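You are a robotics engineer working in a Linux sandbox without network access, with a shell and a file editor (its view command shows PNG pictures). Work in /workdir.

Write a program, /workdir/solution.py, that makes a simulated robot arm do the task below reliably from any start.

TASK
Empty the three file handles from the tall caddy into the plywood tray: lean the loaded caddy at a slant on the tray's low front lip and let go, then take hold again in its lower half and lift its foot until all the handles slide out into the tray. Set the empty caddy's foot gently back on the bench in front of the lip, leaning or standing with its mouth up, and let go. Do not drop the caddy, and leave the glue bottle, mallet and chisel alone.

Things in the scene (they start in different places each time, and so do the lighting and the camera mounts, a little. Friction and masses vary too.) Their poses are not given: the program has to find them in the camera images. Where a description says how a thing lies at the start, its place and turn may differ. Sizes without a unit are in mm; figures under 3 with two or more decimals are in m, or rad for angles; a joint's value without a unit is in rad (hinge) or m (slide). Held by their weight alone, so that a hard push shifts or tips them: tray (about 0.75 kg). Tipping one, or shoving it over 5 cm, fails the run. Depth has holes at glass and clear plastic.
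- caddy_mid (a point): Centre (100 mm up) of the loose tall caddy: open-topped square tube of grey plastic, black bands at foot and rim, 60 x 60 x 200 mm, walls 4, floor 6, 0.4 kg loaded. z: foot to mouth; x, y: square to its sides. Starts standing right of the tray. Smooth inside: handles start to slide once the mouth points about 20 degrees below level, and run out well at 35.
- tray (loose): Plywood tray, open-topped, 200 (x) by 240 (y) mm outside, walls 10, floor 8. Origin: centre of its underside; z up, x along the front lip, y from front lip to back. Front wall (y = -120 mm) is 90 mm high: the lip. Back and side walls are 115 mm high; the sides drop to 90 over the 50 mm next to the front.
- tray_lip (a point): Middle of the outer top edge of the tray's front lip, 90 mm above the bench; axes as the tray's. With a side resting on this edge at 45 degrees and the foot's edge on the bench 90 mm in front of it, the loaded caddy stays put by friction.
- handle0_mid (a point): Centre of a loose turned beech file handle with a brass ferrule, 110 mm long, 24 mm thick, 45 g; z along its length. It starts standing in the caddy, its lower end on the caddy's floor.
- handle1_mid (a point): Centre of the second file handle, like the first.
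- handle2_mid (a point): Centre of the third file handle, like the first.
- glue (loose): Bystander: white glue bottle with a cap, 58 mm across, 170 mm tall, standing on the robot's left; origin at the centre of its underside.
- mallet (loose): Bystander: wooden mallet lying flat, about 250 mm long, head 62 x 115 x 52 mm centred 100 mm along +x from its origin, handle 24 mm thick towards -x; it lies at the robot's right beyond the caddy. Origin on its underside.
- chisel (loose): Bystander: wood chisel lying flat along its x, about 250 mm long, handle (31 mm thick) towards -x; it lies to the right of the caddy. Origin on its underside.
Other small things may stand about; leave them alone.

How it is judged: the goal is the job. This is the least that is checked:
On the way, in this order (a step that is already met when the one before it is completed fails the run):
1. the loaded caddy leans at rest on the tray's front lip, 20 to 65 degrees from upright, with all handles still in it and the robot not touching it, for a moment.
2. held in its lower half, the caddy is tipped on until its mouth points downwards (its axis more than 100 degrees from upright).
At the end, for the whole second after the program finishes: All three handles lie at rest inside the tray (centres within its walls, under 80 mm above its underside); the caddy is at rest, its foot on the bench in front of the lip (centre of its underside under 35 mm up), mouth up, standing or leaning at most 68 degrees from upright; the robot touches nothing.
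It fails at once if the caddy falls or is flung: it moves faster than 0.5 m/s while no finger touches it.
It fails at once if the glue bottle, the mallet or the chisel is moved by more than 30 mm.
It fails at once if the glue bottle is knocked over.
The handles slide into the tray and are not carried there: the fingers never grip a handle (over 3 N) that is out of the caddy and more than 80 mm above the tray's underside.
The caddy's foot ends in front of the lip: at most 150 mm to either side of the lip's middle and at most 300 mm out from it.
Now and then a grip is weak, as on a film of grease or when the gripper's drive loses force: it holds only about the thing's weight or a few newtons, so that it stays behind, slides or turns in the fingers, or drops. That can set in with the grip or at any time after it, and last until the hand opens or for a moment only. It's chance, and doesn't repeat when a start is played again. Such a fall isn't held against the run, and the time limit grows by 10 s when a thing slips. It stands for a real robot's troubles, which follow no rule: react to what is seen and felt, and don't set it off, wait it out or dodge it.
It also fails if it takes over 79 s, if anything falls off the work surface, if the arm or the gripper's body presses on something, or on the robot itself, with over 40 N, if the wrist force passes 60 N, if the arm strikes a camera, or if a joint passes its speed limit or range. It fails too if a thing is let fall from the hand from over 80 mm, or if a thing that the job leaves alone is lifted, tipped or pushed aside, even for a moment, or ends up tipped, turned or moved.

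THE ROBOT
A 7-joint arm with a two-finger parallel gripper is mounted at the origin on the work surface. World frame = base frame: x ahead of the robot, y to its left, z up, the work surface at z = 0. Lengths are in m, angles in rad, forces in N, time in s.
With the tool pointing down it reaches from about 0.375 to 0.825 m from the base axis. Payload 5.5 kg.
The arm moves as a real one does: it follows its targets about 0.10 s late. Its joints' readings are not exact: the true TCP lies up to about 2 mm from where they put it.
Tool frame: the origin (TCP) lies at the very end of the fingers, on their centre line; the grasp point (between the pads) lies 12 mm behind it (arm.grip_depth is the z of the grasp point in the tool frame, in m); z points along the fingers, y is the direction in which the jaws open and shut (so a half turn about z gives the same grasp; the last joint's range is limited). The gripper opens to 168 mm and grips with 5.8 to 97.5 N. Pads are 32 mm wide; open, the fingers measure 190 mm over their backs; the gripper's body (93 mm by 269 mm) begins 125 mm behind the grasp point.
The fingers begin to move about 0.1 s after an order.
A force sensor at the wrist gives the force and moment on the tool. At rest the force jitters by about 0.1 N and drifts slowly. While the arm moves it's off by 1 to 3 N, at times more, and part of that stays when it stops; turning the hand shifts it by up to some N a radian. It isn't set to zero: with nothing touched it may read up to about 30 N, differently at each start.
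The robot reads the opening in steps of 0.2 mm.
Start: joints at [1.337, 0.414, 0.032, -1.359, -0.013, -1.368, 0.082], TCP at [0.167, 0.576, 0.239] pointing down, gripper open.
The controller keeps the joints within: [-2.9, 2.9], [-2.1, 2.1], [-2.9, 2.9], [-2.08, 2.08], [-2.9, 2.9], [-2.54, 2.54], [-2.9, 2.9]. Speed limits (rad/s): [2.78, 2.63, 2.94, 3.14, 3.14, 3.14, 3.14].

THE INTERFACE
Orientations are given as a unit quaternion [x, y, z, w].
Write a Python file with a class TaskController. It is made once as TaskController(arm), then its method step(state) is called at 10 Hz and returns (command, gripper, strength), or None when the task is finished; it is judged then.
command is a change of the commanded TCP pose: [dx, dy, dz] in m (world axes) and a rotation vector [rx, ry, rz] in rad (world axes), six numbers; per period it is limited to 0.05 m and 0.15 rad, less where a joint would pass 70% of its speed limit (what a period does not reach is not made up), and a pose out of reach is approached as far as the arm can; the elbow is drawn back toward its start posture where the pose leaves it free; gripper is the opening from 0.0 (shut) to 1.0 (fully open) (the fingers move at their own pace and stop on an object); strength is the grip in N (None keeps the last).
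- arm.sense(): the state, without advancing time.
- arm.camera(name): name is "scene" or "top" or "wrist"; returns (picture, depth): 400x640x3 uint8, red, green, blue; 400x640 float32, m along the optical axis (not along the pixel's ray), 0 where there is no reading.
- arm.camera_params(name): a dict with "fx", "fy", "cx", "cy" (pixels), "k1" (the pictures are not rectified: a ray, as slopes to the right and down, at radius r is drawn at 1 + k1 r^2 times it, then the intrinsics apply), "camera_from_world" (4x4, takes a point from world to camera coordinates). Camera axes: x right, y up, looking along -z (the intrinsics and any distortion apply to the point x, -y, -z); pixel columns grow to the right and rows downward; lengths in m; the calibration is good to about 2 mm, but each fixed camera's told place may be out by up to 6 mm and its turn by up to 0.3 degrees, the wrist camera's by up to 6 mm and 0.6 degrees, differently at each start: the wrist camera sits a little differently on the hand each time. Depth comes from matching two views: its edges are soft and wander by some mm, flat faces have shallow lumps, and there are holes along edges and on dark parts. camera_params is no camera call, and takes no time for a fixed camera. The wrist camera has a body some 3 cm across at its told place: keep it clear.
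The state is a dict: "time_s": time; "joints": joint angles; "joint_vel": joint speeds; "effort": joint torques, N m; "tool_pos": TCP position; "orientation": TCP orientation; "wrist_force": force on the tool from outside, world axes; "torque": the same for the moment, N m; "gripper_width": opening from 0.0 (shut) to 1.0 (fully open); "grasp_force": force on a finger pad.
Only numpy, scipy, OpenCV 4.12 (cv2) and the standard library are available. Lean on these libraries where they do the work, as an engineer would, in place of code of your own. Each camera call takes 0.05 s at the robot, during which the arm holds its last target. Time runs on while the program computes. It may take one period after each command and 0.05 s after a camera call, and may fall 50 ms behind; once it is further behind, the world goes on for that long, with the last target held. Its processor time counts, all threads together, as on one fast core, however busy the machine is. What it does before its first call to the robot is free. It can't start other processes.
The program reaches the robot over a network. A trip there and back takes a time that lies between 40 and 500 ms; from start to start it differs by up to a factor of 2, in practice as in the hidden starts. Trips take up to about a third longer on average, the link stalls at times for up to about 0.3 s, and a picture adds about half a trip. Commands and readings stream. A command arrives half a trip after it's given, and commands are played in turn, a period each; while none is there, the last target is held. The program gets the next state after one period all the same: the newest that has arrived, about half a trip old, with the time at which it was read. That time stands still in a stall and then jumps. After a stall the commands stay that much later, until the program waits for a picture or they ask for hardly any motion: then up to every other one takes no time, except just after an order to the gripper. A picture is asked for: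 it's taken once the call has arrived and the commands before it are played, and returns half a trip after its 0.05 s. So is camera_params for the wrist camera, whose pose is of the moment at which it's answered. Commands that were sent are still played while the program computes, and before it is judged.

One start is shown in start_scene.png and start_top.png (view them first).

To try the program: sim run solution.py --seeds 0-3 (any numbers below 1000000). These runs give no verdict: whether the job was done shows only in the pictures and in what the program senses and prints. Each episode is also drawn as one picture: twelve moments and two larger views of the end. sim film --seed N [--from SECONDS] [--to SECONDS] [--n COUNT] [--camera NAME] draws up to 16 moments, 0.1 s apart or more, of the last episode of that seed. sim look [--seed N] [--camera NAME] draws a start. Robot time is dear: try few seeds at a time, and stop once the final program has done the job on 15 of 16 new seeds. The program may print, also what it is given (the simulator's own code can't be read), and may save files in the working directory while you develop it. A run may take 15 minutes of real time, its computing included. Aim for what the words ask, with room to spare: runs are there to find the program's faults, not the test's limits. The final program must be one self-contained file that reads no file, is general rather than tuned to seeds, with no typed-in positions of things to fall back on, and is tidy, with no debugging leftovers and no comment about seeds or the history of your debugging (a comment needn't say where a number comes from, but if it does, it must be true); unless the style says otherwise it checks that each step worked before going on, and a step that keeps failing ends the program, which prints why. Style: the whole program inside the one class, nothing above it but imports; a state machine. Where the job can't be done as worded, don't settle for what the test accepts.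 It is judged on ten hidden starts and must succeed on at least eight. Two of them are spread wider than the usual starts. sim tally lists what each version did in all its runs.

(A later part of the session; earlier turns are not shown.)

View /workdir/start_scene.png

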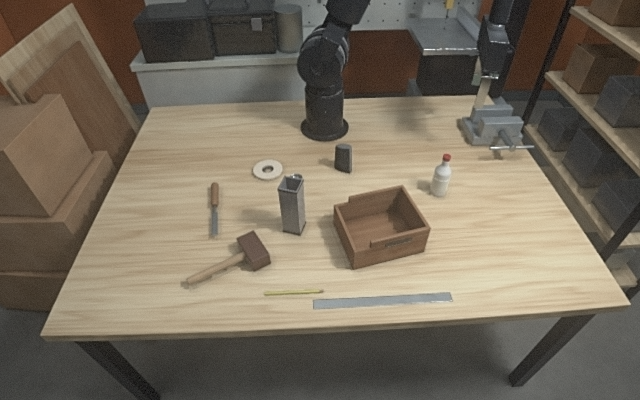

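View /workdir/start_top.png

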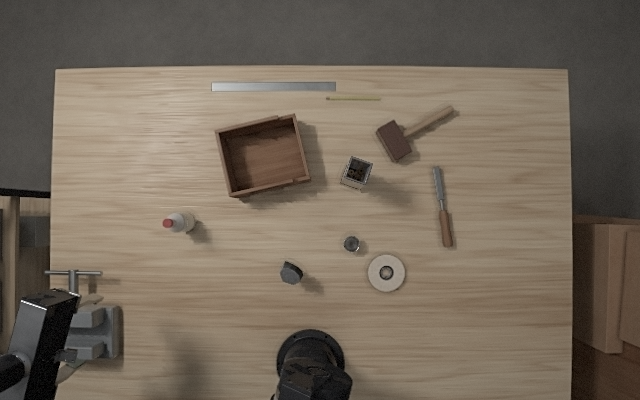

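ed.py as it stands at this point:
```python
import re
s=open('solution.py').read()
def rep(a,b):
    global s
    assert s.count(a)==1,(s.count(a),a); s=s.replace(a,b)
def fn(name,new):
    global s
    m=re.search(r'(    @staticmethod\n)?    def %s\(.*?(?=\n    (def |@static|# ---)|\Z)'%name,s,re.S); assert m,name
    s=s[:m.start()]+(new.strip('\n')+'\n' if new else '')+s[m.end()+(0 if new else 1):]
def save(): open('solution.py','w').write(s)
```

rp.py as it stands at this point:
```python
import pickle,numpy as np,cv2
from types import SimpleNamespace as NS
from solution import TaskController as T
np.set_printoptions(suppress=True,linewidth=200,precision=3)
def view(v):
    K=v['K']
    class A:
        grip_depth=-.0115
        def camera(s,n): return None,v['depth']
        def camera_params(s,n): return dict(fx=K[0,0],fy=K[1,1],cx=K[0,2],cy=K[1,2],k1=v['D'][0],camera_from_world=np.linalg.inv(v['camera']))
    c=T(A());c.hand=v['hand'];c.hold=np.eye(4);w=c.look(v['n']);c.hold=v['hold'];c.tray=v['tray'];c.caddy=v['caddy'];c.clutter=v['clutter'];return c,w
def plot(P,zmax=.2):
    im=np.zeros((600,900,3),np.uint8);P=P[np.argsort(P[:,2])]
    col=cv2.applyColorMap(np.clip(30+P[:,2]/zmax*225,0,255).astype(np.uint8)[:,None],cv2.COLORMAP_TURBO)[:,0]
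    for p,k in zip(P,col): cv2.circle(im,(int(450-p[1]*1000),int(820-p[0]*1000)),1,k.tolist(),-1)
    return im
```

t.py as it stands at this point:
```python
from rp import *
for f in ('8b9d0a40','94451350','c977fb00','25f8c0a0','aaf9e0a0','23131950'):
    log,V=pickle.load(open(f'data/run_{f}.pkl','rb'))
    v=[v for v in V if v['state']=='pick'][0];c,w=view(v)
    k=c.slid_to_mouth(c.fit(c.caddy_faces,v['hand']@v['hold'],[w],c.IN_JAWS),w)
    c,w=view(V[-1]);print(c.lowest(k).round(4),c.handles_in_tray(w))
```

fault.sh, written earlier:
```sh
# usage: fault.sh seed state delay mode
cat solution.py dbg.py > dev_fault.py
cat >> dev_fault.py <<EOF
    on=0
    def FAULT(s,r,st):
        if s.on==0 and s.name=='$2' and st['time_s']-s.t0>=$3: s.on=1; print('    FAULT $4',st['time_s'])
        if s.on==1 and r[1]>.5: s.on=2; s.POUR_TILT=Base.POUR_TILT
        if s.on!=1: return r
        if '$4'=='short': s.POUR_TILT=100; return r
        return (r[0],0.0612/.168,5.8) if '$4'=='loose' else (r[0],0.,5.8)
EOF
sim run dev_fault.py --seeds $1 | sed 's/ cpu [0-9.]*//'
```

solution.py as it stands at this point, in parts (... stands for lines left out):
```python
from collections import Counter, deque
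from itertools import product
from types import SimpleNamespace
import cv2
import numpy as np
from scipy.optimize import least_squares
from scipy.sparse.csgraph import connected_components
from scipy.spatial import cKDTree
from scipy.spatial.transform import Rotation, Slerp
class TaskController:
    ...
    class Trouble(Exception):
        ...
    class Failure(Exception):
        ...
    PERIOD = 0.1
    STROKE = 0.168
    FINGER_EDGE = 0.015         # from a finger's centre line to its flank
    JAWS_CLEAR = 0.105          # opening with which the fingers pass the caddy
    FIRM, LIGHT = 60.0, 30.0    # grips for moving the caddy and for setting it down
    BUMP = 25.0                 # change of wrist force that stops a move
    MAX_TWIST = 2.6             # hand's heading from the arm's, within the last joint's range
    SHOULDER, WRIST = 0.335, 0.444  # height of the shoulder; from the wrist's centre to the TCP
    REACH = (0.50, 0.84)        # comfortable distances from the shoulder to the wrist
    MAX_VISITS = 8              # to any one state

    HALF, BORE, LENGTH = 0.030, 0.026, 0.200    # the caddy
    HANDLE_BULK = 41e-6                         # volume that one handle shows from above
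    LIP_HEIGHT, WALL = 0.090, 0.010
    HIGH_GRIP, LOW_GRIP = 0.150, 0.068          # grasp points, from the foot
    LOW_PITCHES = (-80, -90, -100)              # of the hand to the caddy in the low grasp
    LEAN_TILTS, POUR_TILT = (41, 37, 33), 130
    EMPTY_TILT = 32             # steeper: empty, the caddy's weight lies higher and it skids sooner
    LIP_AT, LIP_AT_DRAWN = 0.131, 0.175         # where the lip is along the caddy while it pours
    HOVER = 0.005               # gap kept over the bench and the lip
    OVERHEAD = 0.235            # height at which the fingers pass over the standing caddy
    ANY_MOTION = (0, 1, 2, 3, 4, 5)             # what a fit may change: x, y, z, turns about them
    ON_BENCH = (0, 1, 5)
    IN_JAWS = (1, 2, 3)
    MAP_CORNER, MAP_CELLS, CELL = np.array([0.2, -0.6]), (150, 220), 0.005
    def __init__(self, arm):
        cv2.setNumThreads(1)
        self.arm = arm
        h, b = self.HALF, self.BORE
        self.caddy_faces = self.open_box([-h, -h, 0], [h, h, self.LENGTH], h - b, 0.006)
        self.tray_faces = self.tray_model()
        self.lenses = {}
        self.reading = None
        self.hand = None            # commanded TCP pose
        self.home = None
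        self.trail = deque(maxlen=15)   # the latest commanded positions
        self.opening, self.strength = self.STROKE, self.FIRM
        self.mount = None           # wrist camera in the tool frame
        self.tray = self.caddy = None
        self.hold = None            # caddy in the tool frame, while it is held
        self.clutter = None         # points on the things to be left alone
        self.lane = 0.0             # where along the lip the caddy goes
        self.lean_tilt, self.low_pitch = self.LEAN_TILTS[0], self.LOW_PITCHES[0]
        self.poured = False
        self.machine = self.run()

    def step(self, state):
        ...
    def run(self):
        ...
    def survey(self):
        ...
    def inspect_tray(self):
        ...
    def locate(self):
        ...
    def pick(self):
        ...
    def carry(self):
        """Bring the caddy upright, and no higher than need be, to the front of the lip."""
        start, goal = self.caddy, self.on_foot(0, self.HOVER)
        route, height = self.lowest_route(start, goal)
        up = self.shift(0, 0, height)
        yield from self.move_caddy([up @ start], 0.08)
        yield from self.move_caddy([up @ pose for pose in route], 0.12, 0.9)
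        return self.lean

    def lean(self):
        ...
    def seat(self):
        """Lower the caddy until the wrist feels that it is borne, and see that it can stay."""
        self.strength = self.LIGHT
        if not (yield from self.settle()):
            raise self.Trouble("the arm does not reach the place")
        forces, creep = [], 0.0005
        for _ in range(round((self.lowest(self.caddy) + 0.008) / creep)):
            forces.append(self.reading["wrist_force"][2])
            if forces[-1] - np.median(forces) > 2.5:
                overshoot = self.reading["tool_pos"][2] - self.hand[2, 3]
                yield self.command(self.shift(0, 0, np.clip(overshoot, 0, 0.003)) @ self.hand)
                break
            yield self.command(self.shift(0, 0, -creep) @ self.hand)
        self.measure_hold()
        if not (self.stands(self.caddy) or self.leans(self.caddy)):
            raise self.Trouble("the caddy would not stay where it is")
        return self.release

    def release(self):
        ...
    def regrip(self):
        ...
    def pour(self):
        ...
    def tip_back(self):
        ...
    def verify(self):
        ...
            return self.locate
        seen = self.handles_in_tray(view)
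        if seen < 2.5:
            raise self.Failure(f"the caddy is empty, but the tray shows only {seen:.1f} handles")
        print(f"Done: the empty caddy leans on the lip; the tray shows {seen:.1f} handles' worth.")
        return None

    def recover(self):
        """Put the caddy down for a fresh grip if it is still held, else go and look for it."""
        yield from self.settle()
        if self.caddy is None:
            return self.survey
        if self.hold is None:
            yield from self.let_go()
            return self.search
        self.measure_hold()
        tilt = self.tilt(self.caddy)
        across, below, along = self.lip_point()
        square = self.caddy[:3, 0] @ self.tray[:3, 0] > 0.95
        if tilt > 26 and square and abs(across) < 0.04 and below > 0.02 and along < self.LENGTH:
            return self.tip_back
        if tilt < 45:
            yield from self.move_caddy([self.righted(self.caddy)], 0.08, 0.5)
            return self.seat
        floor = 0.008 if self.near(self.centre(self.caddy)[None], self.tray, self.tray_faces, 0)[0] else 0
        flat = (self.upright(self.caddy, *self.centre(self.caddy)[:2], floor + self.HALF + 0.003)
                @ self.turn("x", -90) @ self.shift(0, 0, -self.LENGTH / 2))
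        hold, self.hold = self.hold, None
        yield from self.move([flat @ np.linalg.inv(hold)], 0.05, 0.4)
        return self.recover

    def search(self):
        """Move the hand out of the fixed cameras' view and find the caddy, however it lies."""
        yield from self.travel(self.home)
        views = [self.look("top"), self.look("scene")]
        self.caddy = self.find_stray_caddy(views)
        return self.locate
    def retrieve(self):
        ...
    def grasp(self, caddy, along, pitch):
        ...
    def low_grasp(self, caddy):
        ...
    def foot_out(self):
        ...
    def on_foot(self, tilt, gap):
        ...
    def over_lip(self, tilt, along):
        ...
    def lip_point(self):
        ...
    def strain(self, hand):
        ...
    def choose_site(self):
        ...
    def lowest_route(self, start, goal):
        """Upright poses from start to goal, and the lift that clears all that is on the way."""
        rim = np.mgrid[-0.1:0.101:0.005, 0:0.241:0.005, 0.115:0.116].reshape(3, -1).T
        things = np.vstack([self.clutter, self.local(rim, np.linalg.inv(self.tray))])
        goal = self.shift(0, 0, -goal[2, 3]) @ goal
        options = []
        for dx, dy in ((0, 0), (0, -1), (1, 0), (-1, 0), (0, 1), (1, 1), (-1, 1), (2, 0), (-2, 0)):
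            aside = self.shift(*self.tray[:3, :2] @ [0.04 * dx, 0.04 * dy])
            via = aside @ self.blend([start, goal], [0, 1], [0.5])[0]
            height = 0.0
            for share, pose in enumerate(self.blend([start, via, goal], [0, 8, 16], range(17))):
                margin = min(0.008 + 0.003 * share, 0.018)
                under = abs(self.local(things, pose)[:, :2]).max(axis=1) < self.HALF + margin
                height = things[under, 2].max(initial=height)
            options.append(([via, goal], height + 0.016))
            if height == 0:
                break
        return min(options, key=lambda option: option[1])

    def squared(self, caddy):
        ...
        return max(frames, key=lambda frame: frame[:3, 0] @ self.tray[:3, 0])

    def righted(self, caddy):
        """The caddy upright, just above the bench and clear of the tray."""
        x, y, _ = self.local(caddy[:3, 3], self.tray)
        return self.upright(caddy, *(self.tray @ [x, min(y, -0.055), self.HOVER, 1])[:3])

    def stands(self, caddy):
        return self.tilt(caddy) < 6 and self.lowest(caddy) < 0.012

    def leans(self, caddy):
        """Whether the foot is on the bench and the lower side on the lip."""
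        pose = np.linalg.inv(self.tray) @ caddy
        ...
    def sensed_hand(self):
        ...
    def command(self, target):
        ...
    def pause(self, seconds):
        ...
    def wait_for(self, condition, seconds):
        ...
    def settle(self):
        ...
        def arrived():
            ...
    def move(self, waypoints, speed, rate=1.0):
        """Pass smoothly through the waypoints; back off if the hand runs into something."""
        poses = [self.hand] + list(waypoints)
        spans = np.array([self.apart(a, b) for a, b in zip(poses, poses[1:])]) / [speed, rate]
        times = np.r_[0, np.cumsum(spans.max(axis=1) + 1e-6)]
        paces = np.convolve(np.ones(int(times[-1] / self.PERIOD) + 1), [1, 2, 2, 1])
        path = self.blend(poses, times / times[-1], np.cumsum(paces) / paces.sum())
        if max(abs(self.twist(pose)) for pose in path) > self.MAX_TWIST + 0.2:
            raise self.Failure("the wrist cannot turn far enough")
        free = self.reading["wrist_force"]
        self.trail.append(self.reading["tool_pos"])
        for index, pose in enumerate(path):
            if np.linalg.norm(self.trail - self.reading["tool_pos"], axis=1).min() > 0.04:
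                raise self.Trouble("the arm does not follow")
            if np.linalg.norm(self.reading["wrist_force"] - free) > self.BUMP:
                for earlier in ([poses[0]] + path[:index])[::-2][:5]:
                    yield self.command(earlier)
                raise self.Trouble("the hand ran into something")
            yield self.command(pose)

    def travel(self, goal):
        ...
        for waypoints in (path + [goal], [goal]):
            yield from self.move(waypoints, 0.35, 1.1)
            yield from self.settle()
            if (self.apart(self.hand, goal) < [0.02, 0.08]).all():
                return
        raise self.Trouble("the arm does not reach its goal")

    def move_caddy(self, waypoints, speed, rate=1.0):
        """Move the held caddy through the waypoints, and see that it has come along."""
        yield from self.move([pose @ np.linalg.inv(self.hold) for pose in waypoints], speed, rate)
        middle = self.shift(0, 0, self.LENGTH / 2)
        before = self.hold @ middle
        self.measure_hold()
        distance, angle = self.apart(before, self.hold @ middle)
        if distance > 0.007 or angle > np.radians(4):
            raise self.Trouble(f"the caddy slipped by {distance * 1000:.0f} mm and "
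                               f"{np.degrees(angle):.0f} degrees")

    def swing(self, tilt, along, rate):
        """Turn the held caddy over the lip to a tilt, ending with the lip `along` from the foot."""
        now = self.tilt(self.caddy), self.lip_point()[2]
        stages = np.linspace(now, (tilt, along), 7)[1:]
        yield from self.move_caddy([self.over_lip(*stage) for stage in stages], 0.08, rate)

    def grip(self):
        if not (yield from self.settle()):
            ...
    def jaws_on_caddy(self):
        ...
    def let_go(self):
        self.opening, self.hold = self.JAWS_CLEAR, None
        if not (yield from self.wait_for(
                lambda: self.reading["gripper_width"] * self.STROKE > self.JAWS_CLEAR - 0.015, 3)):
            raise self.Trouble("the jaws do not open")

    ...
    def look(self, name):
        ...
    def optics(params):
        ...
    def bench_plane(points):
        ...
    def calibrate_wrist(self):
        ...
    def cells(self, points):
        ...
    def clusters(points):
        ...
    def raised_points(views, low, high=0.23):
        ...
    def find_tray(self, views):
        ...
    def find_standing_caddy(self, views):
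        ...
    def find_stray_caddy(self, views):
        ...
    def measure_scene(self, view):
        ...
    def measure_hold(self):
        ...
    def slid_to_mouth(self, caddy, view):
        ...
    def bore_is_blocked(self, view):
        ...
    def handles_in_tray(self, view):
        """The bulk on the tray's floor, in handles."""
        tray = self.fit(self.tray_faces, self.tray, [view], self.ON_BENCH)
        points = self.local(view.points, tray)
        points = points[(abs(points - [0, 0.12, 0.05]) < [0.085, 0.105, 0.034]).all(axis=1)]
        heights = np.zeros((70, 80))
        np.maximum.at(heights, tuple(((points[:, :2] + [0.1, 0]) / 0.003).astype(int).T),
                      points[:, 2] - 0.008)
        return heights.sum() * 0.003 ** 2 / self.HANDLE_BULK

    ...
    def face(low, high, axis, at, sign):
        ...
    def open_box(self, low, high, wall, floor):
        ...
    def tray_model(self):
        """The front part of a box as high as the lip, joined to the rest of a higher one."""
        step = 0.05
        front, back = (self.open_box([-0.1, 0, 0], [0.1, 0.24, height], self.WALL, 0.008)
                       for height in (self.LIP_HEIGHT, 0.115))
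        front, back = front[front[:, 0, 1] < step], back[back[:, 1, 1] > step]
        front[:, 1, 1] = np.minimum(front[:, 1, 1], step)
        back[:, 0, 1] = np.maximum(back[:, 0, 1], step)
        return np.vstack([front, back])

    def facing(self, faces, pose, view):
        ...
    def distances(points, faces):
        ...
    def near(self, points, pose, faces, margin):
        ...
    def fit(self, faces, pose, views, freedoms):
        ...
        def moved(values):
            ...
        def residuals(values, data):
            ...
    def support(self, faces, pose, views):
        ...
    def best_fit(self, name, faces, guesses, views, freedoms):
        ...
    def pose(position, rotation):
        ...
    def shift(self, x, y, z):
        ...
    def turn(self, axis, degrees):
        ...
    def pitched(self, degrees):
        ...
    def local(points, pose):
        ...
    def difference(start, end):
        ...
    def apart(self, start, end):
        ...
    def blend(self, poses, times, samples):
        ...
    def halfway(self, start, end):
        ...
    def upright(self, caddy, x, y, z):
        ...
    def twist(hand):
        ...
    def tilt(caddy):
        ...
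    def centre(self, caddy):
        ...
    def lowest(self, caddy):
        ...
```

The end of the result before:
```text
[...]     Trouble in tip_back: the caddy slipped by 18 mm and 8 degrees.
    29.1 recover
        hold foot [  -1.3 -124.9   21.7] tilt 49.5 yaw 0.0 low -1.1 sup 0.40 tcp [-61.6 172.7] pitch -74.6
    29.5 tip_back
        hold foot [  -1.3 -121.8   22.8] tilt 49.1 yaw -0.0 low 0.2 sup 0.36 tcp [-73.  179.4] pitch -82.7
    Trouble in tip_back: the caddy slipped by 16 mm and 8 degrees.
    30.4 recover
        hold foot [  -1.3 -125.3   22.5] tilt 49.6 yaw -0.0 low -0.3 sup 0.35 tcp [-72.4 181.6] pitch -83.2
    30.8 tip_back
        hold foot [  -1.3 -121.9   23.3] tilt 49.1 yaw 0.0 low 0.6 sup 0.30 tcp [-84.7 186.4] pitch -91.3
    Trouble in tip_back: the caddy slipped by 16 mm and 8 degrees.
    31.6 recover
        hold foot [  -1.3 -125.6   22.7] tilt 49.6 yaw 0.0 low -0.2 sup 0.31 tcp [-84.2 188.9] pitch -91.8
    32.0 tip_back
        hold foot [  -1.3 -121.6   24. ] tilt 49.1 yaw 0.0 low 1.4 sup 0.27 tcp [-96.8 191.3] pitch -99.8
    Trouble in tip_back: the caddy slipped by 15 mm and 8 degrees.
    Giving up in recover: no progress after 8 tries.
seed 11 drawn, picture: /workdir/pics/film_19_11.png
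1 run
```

```bash
cd /workdir; cat > e4.py <<'E'
from ed import *
fn('recover','''
    def recover(self):
        """Put the caddy down for a fresh grip if it is still held, else go and look for it."""
        yield from self.settle()
        if self.caddy is None:
            return self.survey
        if self.lane is None:
            return self.inspect_tray
        if self.hold is None:
            yield from self.let_go()
            return self.search
        self.measure_hold()
        if self.stayed or (self.is_stable(self.caddy) and self.lowest(self.caddy) < 0.002):
            return self.release
        tilt = self.tilt(self.caddy)
        across, below, along = self.lip_point()
        square = self.caddy[:3, 0] @ self.tray[:3, 0] > 0.95
        if tilt > 26 and square and abs(across) < 0.04 and below > 0.02 and along < self.LENGTH:
            return self.tip_back
        if tilt < 45:
            yield from self.move_caddy([self.righted(self.caddy)], 0.08, 0.5)
            return self.seat
        yield from self.move_caddy([self.laid_flat(self.caddy)], 0.06, 0.4)
        return self.release
''')
rep("if not (self.stands(self.caddy) or self.leans(self.caddy)):","if not self.is_stable(self.caddy):")
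rep('''    def stands(self''','''    def laid_flat(self, caddy):
        """The caddy on its side, just above the bench or the tray's floor."""
        centre = self.centre(caddy)
        floor = self.FLOOR if self.near(centre * [[1, 1, 0]], self.tray, self.tray_faces, 0.001) else 0
        return (self.upright(caddy, *centre[:2], floor + self.HALF + 0.002) @ self.turn("x", -90)
                @ self.shift(0, 0, -self.LENGTH / 2))

    def is_stable(self, caddy):
        return self.stands(caddy) or self.leans(caddy)

    def stands(self''')
rep("LIP_HEIGHT, WALL = 0.090, 0.010","LIP_HEIGHT, SIDE_HEIGHT, WALL, FLOOR = 0.090, 0.115, 0.010, 0.008   # the tray")
rep("self.WALL, 0.008)\n                       for height in (self.LIP_HEIGHT, 0.115))","self.WALL, self.FLOOR)\n                       for height in (self.LIP_HEIGHT, self.SIDE_HEIGHT))")
rep("points[:, 2] - 0.008)","points[:, 2] - self.FLOOR)")
rep("rim = np.mgrid[-0.1:0.101:0.005, 0:0.241:0.005, 0.115:0.116].reshape(3, -1).T","top = np.mgrid[-0.1:0.1:41j, 0:0.24:49j, 0:1].reshape(3, -1).T + [0, 0, self.SIDE_HEIGHT]")
rep("self.local(rim, np","self.local(top, np")
rep("self.lane = 0.0             #","self.lane = None            #")
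rep("        self.clutter = None ","        self.stayed = False         # whether it stayed put while the hand last moved\n        self.clutter = None ")
fn('move_caddy','''
    def move_caddy(self, waypoints, speed, rate=1.0):
        """Move the held caddy through the waypoints, and see that it has come along."""
        middle = self.shift(0, 0, self.LENGTH / 2)
        tolerance = [0.007, np.radians(4)]
        hold, start = self.hold, self.caddy
        yield from self.move([pose @ np.linalg.inv(hold) for pose in waypoints], speed, rate)
        self.measure_hold()
        slip = self.apart(hold @ middle, self.hold @ middle)
        if (slip > tolerance).any():
            self.stayed = (self.apart(start @ middle, self.caddy @ middle) < tolerance).all()
            raise self.Trouble(f"the caddy slipped by {slip[0] * 1000:.0f} mm and "
                               f"{np.degrees(slip[1]):.0f} degrees")
''')
rep("self.opening, self.hold = self.JAWS_CLEAR, None","self.opening, self.hold, self.stayed = self.JAWS_CLEAR, None, False")
rep('''        if max(abs(self.twist(pose)) for pose in path) > self.MAX_TWIST + 0.2:
            raise self.Failure("the wrist cannot turn far enough")''','''        if any(abs(self.twist(pose)) > self.MAX_TWIST + 0.2 or pose[2, 2] > -0.3 for pose in path):
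            raise self.Failure("the hand would have to turn too far")''')
save()
E
python3 e4.py; F(){ bash fault.sh "$@" | awk 'NR<3||/FAULT/{if(/FAULT/)p=1; else print} p'; }; F 12 pour 2.7 loose; F 13 pour 3.8 loose; F 14 tip_back 1.2 loose; F 15 pour 0 short
```

```text
seed 12: ran (60.38 s, 0.51 s of it while the program computed)
  peaks (forces smoothed over 0.04 s; joint_speed as a share of its limit): {'wrist_N': 7.93, 'joint_speed': 0.73}
        FAULT loose 23.2167
    Trouble in pour: the caddy is not in the hand.
    24.9 recover
    25.7 search
    28.7 locate
        scene foot [   1.6 -131.5   21.6] tilt 51.1 yaw -1.1 low -1.9 sup 0.39 tray [452.9 -50.5] -11.3 sup 0.53 lane 0.001 41 -80
    33.6 verify
    A handle is still in the caddy: pouring again.
    36.0 locate
        scene foot [   3.  -132.1   20.7] tilt 51.1 yaw -0.9 low -3.0 sup 0.35 tray [452.  -50.6] -11.6 sup 0.53 lane 0.001 41 -80
    38.2 regrip
        hold foot [   3.  -131.2   20.9] tilt 51.1 yaw -0.9 low -2.7 sup 0.34 tcp [18.9 63.8] pitch -80.0
    40.4 pour
        hold foot [   4.7 -118.1   52.6] tilt 56.0 yaw 0.0 low 27.7 sup 0.34 tcp [18.9 63.8] pitch -80.0
        hold foot [   4.7 -119.7  143.7] tilt 98.1 yaw 0.0 low 85.9 sup 0.34 tcp [18.9 63.8] pitch -80.0
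        hold foot [  4.7 -70.6 203.8] tilt 130.3 yaw 0.0 low 51.5 sup 0.34 tcp [18.9 64. ] pitch -80.3
        hold foot [  4.7 -96.9 237.4] tilt 133.0 yaw 0.0 low 79.2 sup 0.34 tcp [18.9 64.1] pitch -80.3
    47.4 tip_back
        hold foot [   4.7 -171.   119. ] tilt 88.0 yaw 0.0 low 89.0 sup 0.34 tcp [18.9 64. ] pitch -80.3
        hold foot [  4.7 -98.2  33.3] tilt 42.0 yaw 0.0 low 13.3 sup 0.35 tcp [18.9 64. ] pitch -80.3
        hold foot [  4.7 -81.6  20.9] tilt 32.0 yaw 0.0 low 5.1 sup 0.34 tcp [18.9 63.9] pitch -80.2
    51.7 seat
        hold foot [  4.7 -81.7  13.6] tilt 32.3 yaw 0.0 low -2.4 sup 0.34 tcp [18.9 63.6] pitch -80.6
    54.0 release
    54.6 locate
        scene foot [  2.9 -83.1  13.2] tilt 32.4 yaw -1.0 low -3.3 sup 0.40 tray [452.9 -49.8] -11.3 sup 0.43 lane 0.005 32 -80
    56.4 verify
    Done: the empty caddy leans on the lip; the tray shows 3.3 handles' worth.
seed 12 drawn, picture: /workdir/pics/film_20_12.png
1 run
seed 13: ran (32.92 s, 0.41 s of it while the program computed)
  peaks (forces smoothed over 0.04 s; joint_speed as a share of its limit): {'wrist_N': 9.83, 'joint_speed': 0.38}
        FAULT loose 26.2417
    Trouble in pour: the caddy is not in the hand.
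    26.9 recover
    27.8 search
    31.0 locate
    Giving up in locate: the hand would have to turn too far.
seed 13 drawn, picture: /workdir/pics/film_21_13.png
1 run
seed 14: ran (50.08 s, 0.53 s of it while the program computed)
  peaks (forces smoothed over 0.04 s; joint_speed as a share of its limit): {'wrist_N': 11.85, 'joint_speed': 0.4}
        FAULT loose 30.0833
        hold foot [   0.3 -168.9   63.7] tilt 72.8 yaw 0.0 low 35.0 sup 0.44 tcp [-18.3  71.1] pitch -65.1
    Trouble in tip_back: the caddy slipped by 29 mm and 15 degrees.
    30.3 recover
        hold foot [   0.3 -176.1   26.4] tilt 60.9 yaw 0.0 low 0.2 sup 0.48 tcp [-32.2  97.7] pitch -53.2
    30.9 tip_back
        hold foot [   0.3 -171.5   23.6] tilt 60.2 yaw -0.0 low -2.4 sup 0.40 tcp [-33.  151.2] pitch -71.4
    Trouble in tip_back: the caddy slipped by 64 mm and 18 degrees.
    32.3 recover
        hold foot [   0.3 -175.6   25.2] tilt 60.7 yaw -0.0 low -0.9 sup 0.37 tcp [-30.9 153.7] pitch -71.8
    32.7 release
    33.3 locate
        scene foot [  -0.9 -177.5   25.2] tilt 60.8 yaw -1.1 low -1.2 sup 0.41 tray [652.9  35.3] 12.5 sup 0.32 lane 0.000 32 -80
    35.0 retrieve
        hold foot [  -0.9 -177.8   25.4] tilt 60.7 yaw -1.1 low -0.9 sup 0.34 tcp [19.7 64.7] pitch -79.9
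        hold foot [  -0.9 -177.8   45.4] tilt 60.7 yaw -1.1 low 19.0 sup 0.34 tcp [19.7 64.8] pitch -79.9
        hold foot [  0.3 -81.6 125.9] tilt 32.0 yaw -0.0 low 110.0 sup 0.35 tcp [19.7 64.8] pitch -79.9
        hold foot [  0.3 -81.7  20.9] tilt 32.0 yaw -0.0 low 5.0 sup 0.34 tcp [19.7 64.8] pitch -79.9
    41.8 seat
        hold foot [  0.3 -81.5  15. ] tilt 31.8 yaw -0.0 low -0.8 sup 0.35 tcp [19.8 64.6] pitch -79.6
    43.8 release
    44.4 locate
        scene foot [ -0.4 -82.3  13.8] tilt 31.7 yaw -0.7 low -2.3 sup 0.42 tray [652.9  36.1] 12.4 sup 0.48 lane 0.000 32 -80
    46.2 verify
    Done: the empty caddy leans on the lip; the tray shows 3.4 handles' worth.
seed 14 drawn, picture: /workdir/pics/film_22_14.png
1 run
seed 15: ran (63.19 s, 0.41 s of it while the program computed)
  peaks (forces smoothed over 0.04 s; joint_speed as a share of its limit): {'wrist_N': 9.33, 'joint_speed': 0.58}
        FAULT short 22.0833
        hold foot [  34.2 -118.1   52.6] tilt 56.0 yaw -0.0 low 27.7 sup 0.35 tcp [19.1 64.6] pitch -80.1
        hold foot [  34.2 -119.4  143.5] tilt 98.0 yaw 0.0 low 85.9 sup 0.35 tcp [19.1 64.2] pitch -80.1
        hold foot [  34.2 -118.1  148.1] tilt 100.0 yaw 0.0 low 83.8 sup 0.35 tcp [19.1 64.5] pitch -80.1
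        hold foot [  34.2 -157.4  164.5] tilt 103.0 yaw 0.0 low 90.4 sup 0.35 tcp [19.1 64.6] pitch -80.1
    28.3 tip_back
        hold foot [  34.2 -171.2  119.1] tilt 88.0 yaw -0.0 low 89.1 sup 0.35 tcp [19.1 64.6] pitch -80.1
        hold foot [ 34.2 -98.1  33.4] tilt 42.0 yaw 0.0 low 13.4 sup 0.35 tcp [19.2 64.6] pitch -80.1
        hold foot [ 34.2 -81.7  20.7] tilt 32.0 yaw -0.0 low 4.9 sup 0.35 tcp [19.1 64.7] pitch -80.1
    31.7 seat
        hold foot [ 34.2 -81.8  13.9] tilt 32.1 yaw -0.0 low -2.0 sup 0.35 tcp [19.1 64.7] pitch -80.2
    33.9 release
    34.5 locate
        scene foot [ 37.7 -82.7  13.3] tilt 32.0 yaw 0.9 low -3.4 sup 0.39 tray [474.5  16.2] -15.9 sup 0.48 lane 0.034 32 -80
    36.2 verify
    A handle is still in the caddy: pouring again.
    38.5 locate
        scene foot [ 32.  -82.4  13.7] tilt 32.0 yaw -0.7 low -2.6 sup 0.40 tray [474.6  15.8] -15.7 sup 0.46 lane 0.034 32 -80
    40.8 regrip
        hold foot [ 32.  -82.6  13.8] tilt 32.1 yaw -0.7 low -2.4 sup 0.35 tcp [19.4 64.6] pitch -80.1
    43.0 pour
        hold foot [  33.6 -118.1   52.5] tilt 56.0 yaw -0.0 low 27.6 sup 0.35 tcp [19.4 64.7] pitch -80.1
        hold foot [  33.6 -119.7  143.7] tilt 98.1 yaw 0.0 low 85.9 sup 0.34 tcp [19.4 64.7] pitch -80.1
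        hold foot [ 33.6 -70.1 203.8] tilt 130.7 yaw 0.0 low 50.7 sup 0.35 tcp [19.4 64.6] pitch -80.8
        hold foot [ 33.6 -96.8 237.5] tilt 133.0 yaw 0.0 low 79.1 sup 0.35 tcp [19.4 64.7] pitch -80.8
    50.5 tip_back
        hold foot [  33.6 -171.   119. ] tilt 88.0 yaw -0.0 low 89.0 sup 0.35 tcp [19.4 64.6] pitch -80.8
        hold foot [ 33.6 -98.1  33.3] tilt 42.0 yaw 0.0 low 13.3 sup 0.35 tcp [19.4 64.6] pitch -80.8
        hold foot [ 33.6 -81.7  20.8] tilt 32.0 yaw 0.0 low 4.9 sup 0.36 tcp [19.4 64.6] pitch -80.8
    54.7 seat
        hold foot [ 33.6 -82.   14.2] tilt 32.3 yaw 0.0 low -1.8 sup 0.35 tcp [19.5 64.7] pitch -81.1
    56.9 release
    57.5 locate
        scene foot [ 31.  -83.2  13.7] tilt 32.3 yaw -0.9 low -2.7 sup 0.42 tray [475.4  16.8] -15.6 sup 0.45 lane 0.034 32 -80
    59.2 verify
    Done: the empty caddy leans on the lip; the tray shows 3.2 handles' worth.
seed 15 drawn, picture: /workdir/pics/film_23_15.png
1 run
```

View /workdir/pics/film_21_13.png

```bash
cd /workdir; cat > t.py <<'E'
from rp import *
import glob,os
fs=sorted(glob.glob('data/run_*'),key=os.path.getmtime)[-4:]
log,V=pickle.load(open(fs[1],'rb'))
c,a=view(V[-2]);_,b=view(V[-1]);print(np.linalg.inv(c.tray)@c.caddy);k=c.find_stray_caddy([a,b]);print(np.linalg.inv(c.tray)@c.squared(k),c.tilt(k))
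for f in fs:
    log,V=pickle.load(open(f,'rb'));q=np.array([l[1]['joints'] for l in log]);v=np.array([l[1]['joint_vel'] for l in log]);i=abs(v).max(1).argmax();print(q.min(0),q.max(0),log[i][0],log[i][1]['time_s'],v[i])
E
python3 t.py
```

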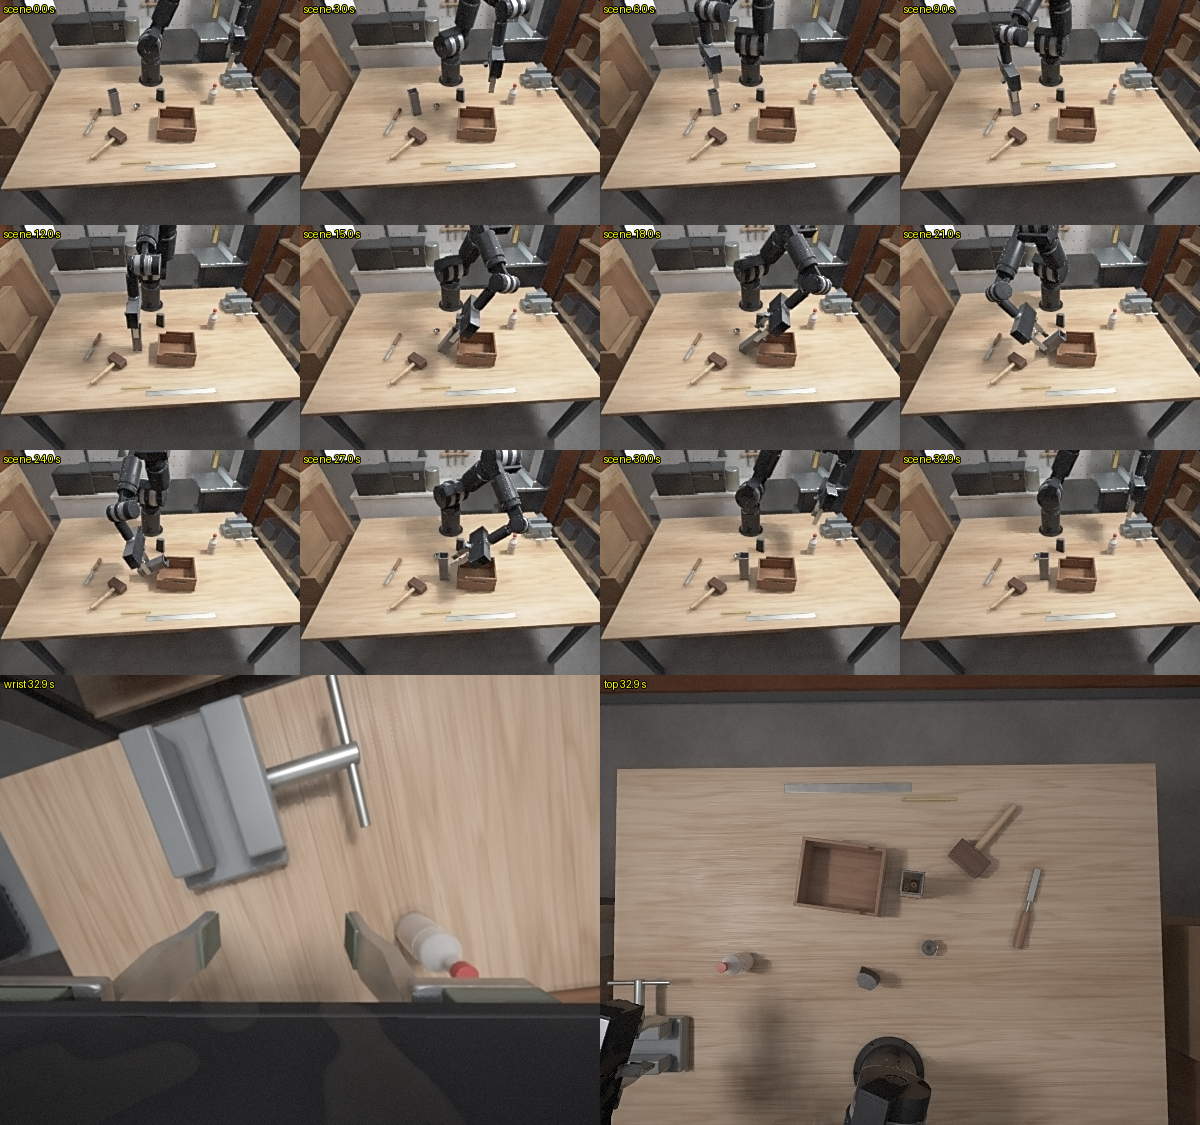

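```text
[[ 1.    -0.    -0.    -0.001]
 [-0.    -0.139  0.99  -0.12 ]
 [-0.    -0.99  -0.139  0.144]
 [ 0.     0.     0.     1.   ]]
[[ 0.994 -0.107  0.015 -0.004]
 [-0.108 -0.994  0.018 -0.092]
 [ 0.013 -0.02  -1.     0.188]
 [ 0.     0.     0.     1.   ]] 178.64542282125868
[-0.971 -0.178 -0.974 -2.016 -0.581 -1.62  -2.543] [ 1.338  0.691  0.419 -1.36   0.727 -0.916  0.104] locate 31.1833 [-0.738  1.082 -1.102  0.483  1.189 -0.504 -2.168]
[-0.634  0.208 -0.253 -1.765 -0.554 -1.678 -2.526] [ 1.338  0.865  0.187 -1.296  0.6   -1.017  0.088] locate 5.4833 [-0.583 -0.026 -0.13  -0.062  0.001  0.031 -1.161]
[-0.627  0.147 -0.294 -1.84  -0.697 -1.928 -2.097] [ 1.338  1.073  0.567 -0.674  0.385 -1.038  0.082] verify 47.175 [ 0.55  -0.974 -0.579 -1.204 -0.273  0.856  0.094]
[-0.866  0.093 -0.308 -1.857 -0.52  -1.561 -2.423] [ 1.338  0.793  0.405 -1.36   0.767 -0.927  0.082] locate 39.5583 [-0.919  0.114 -0.492 -0.024  1.243  0.001 -1.809]
```

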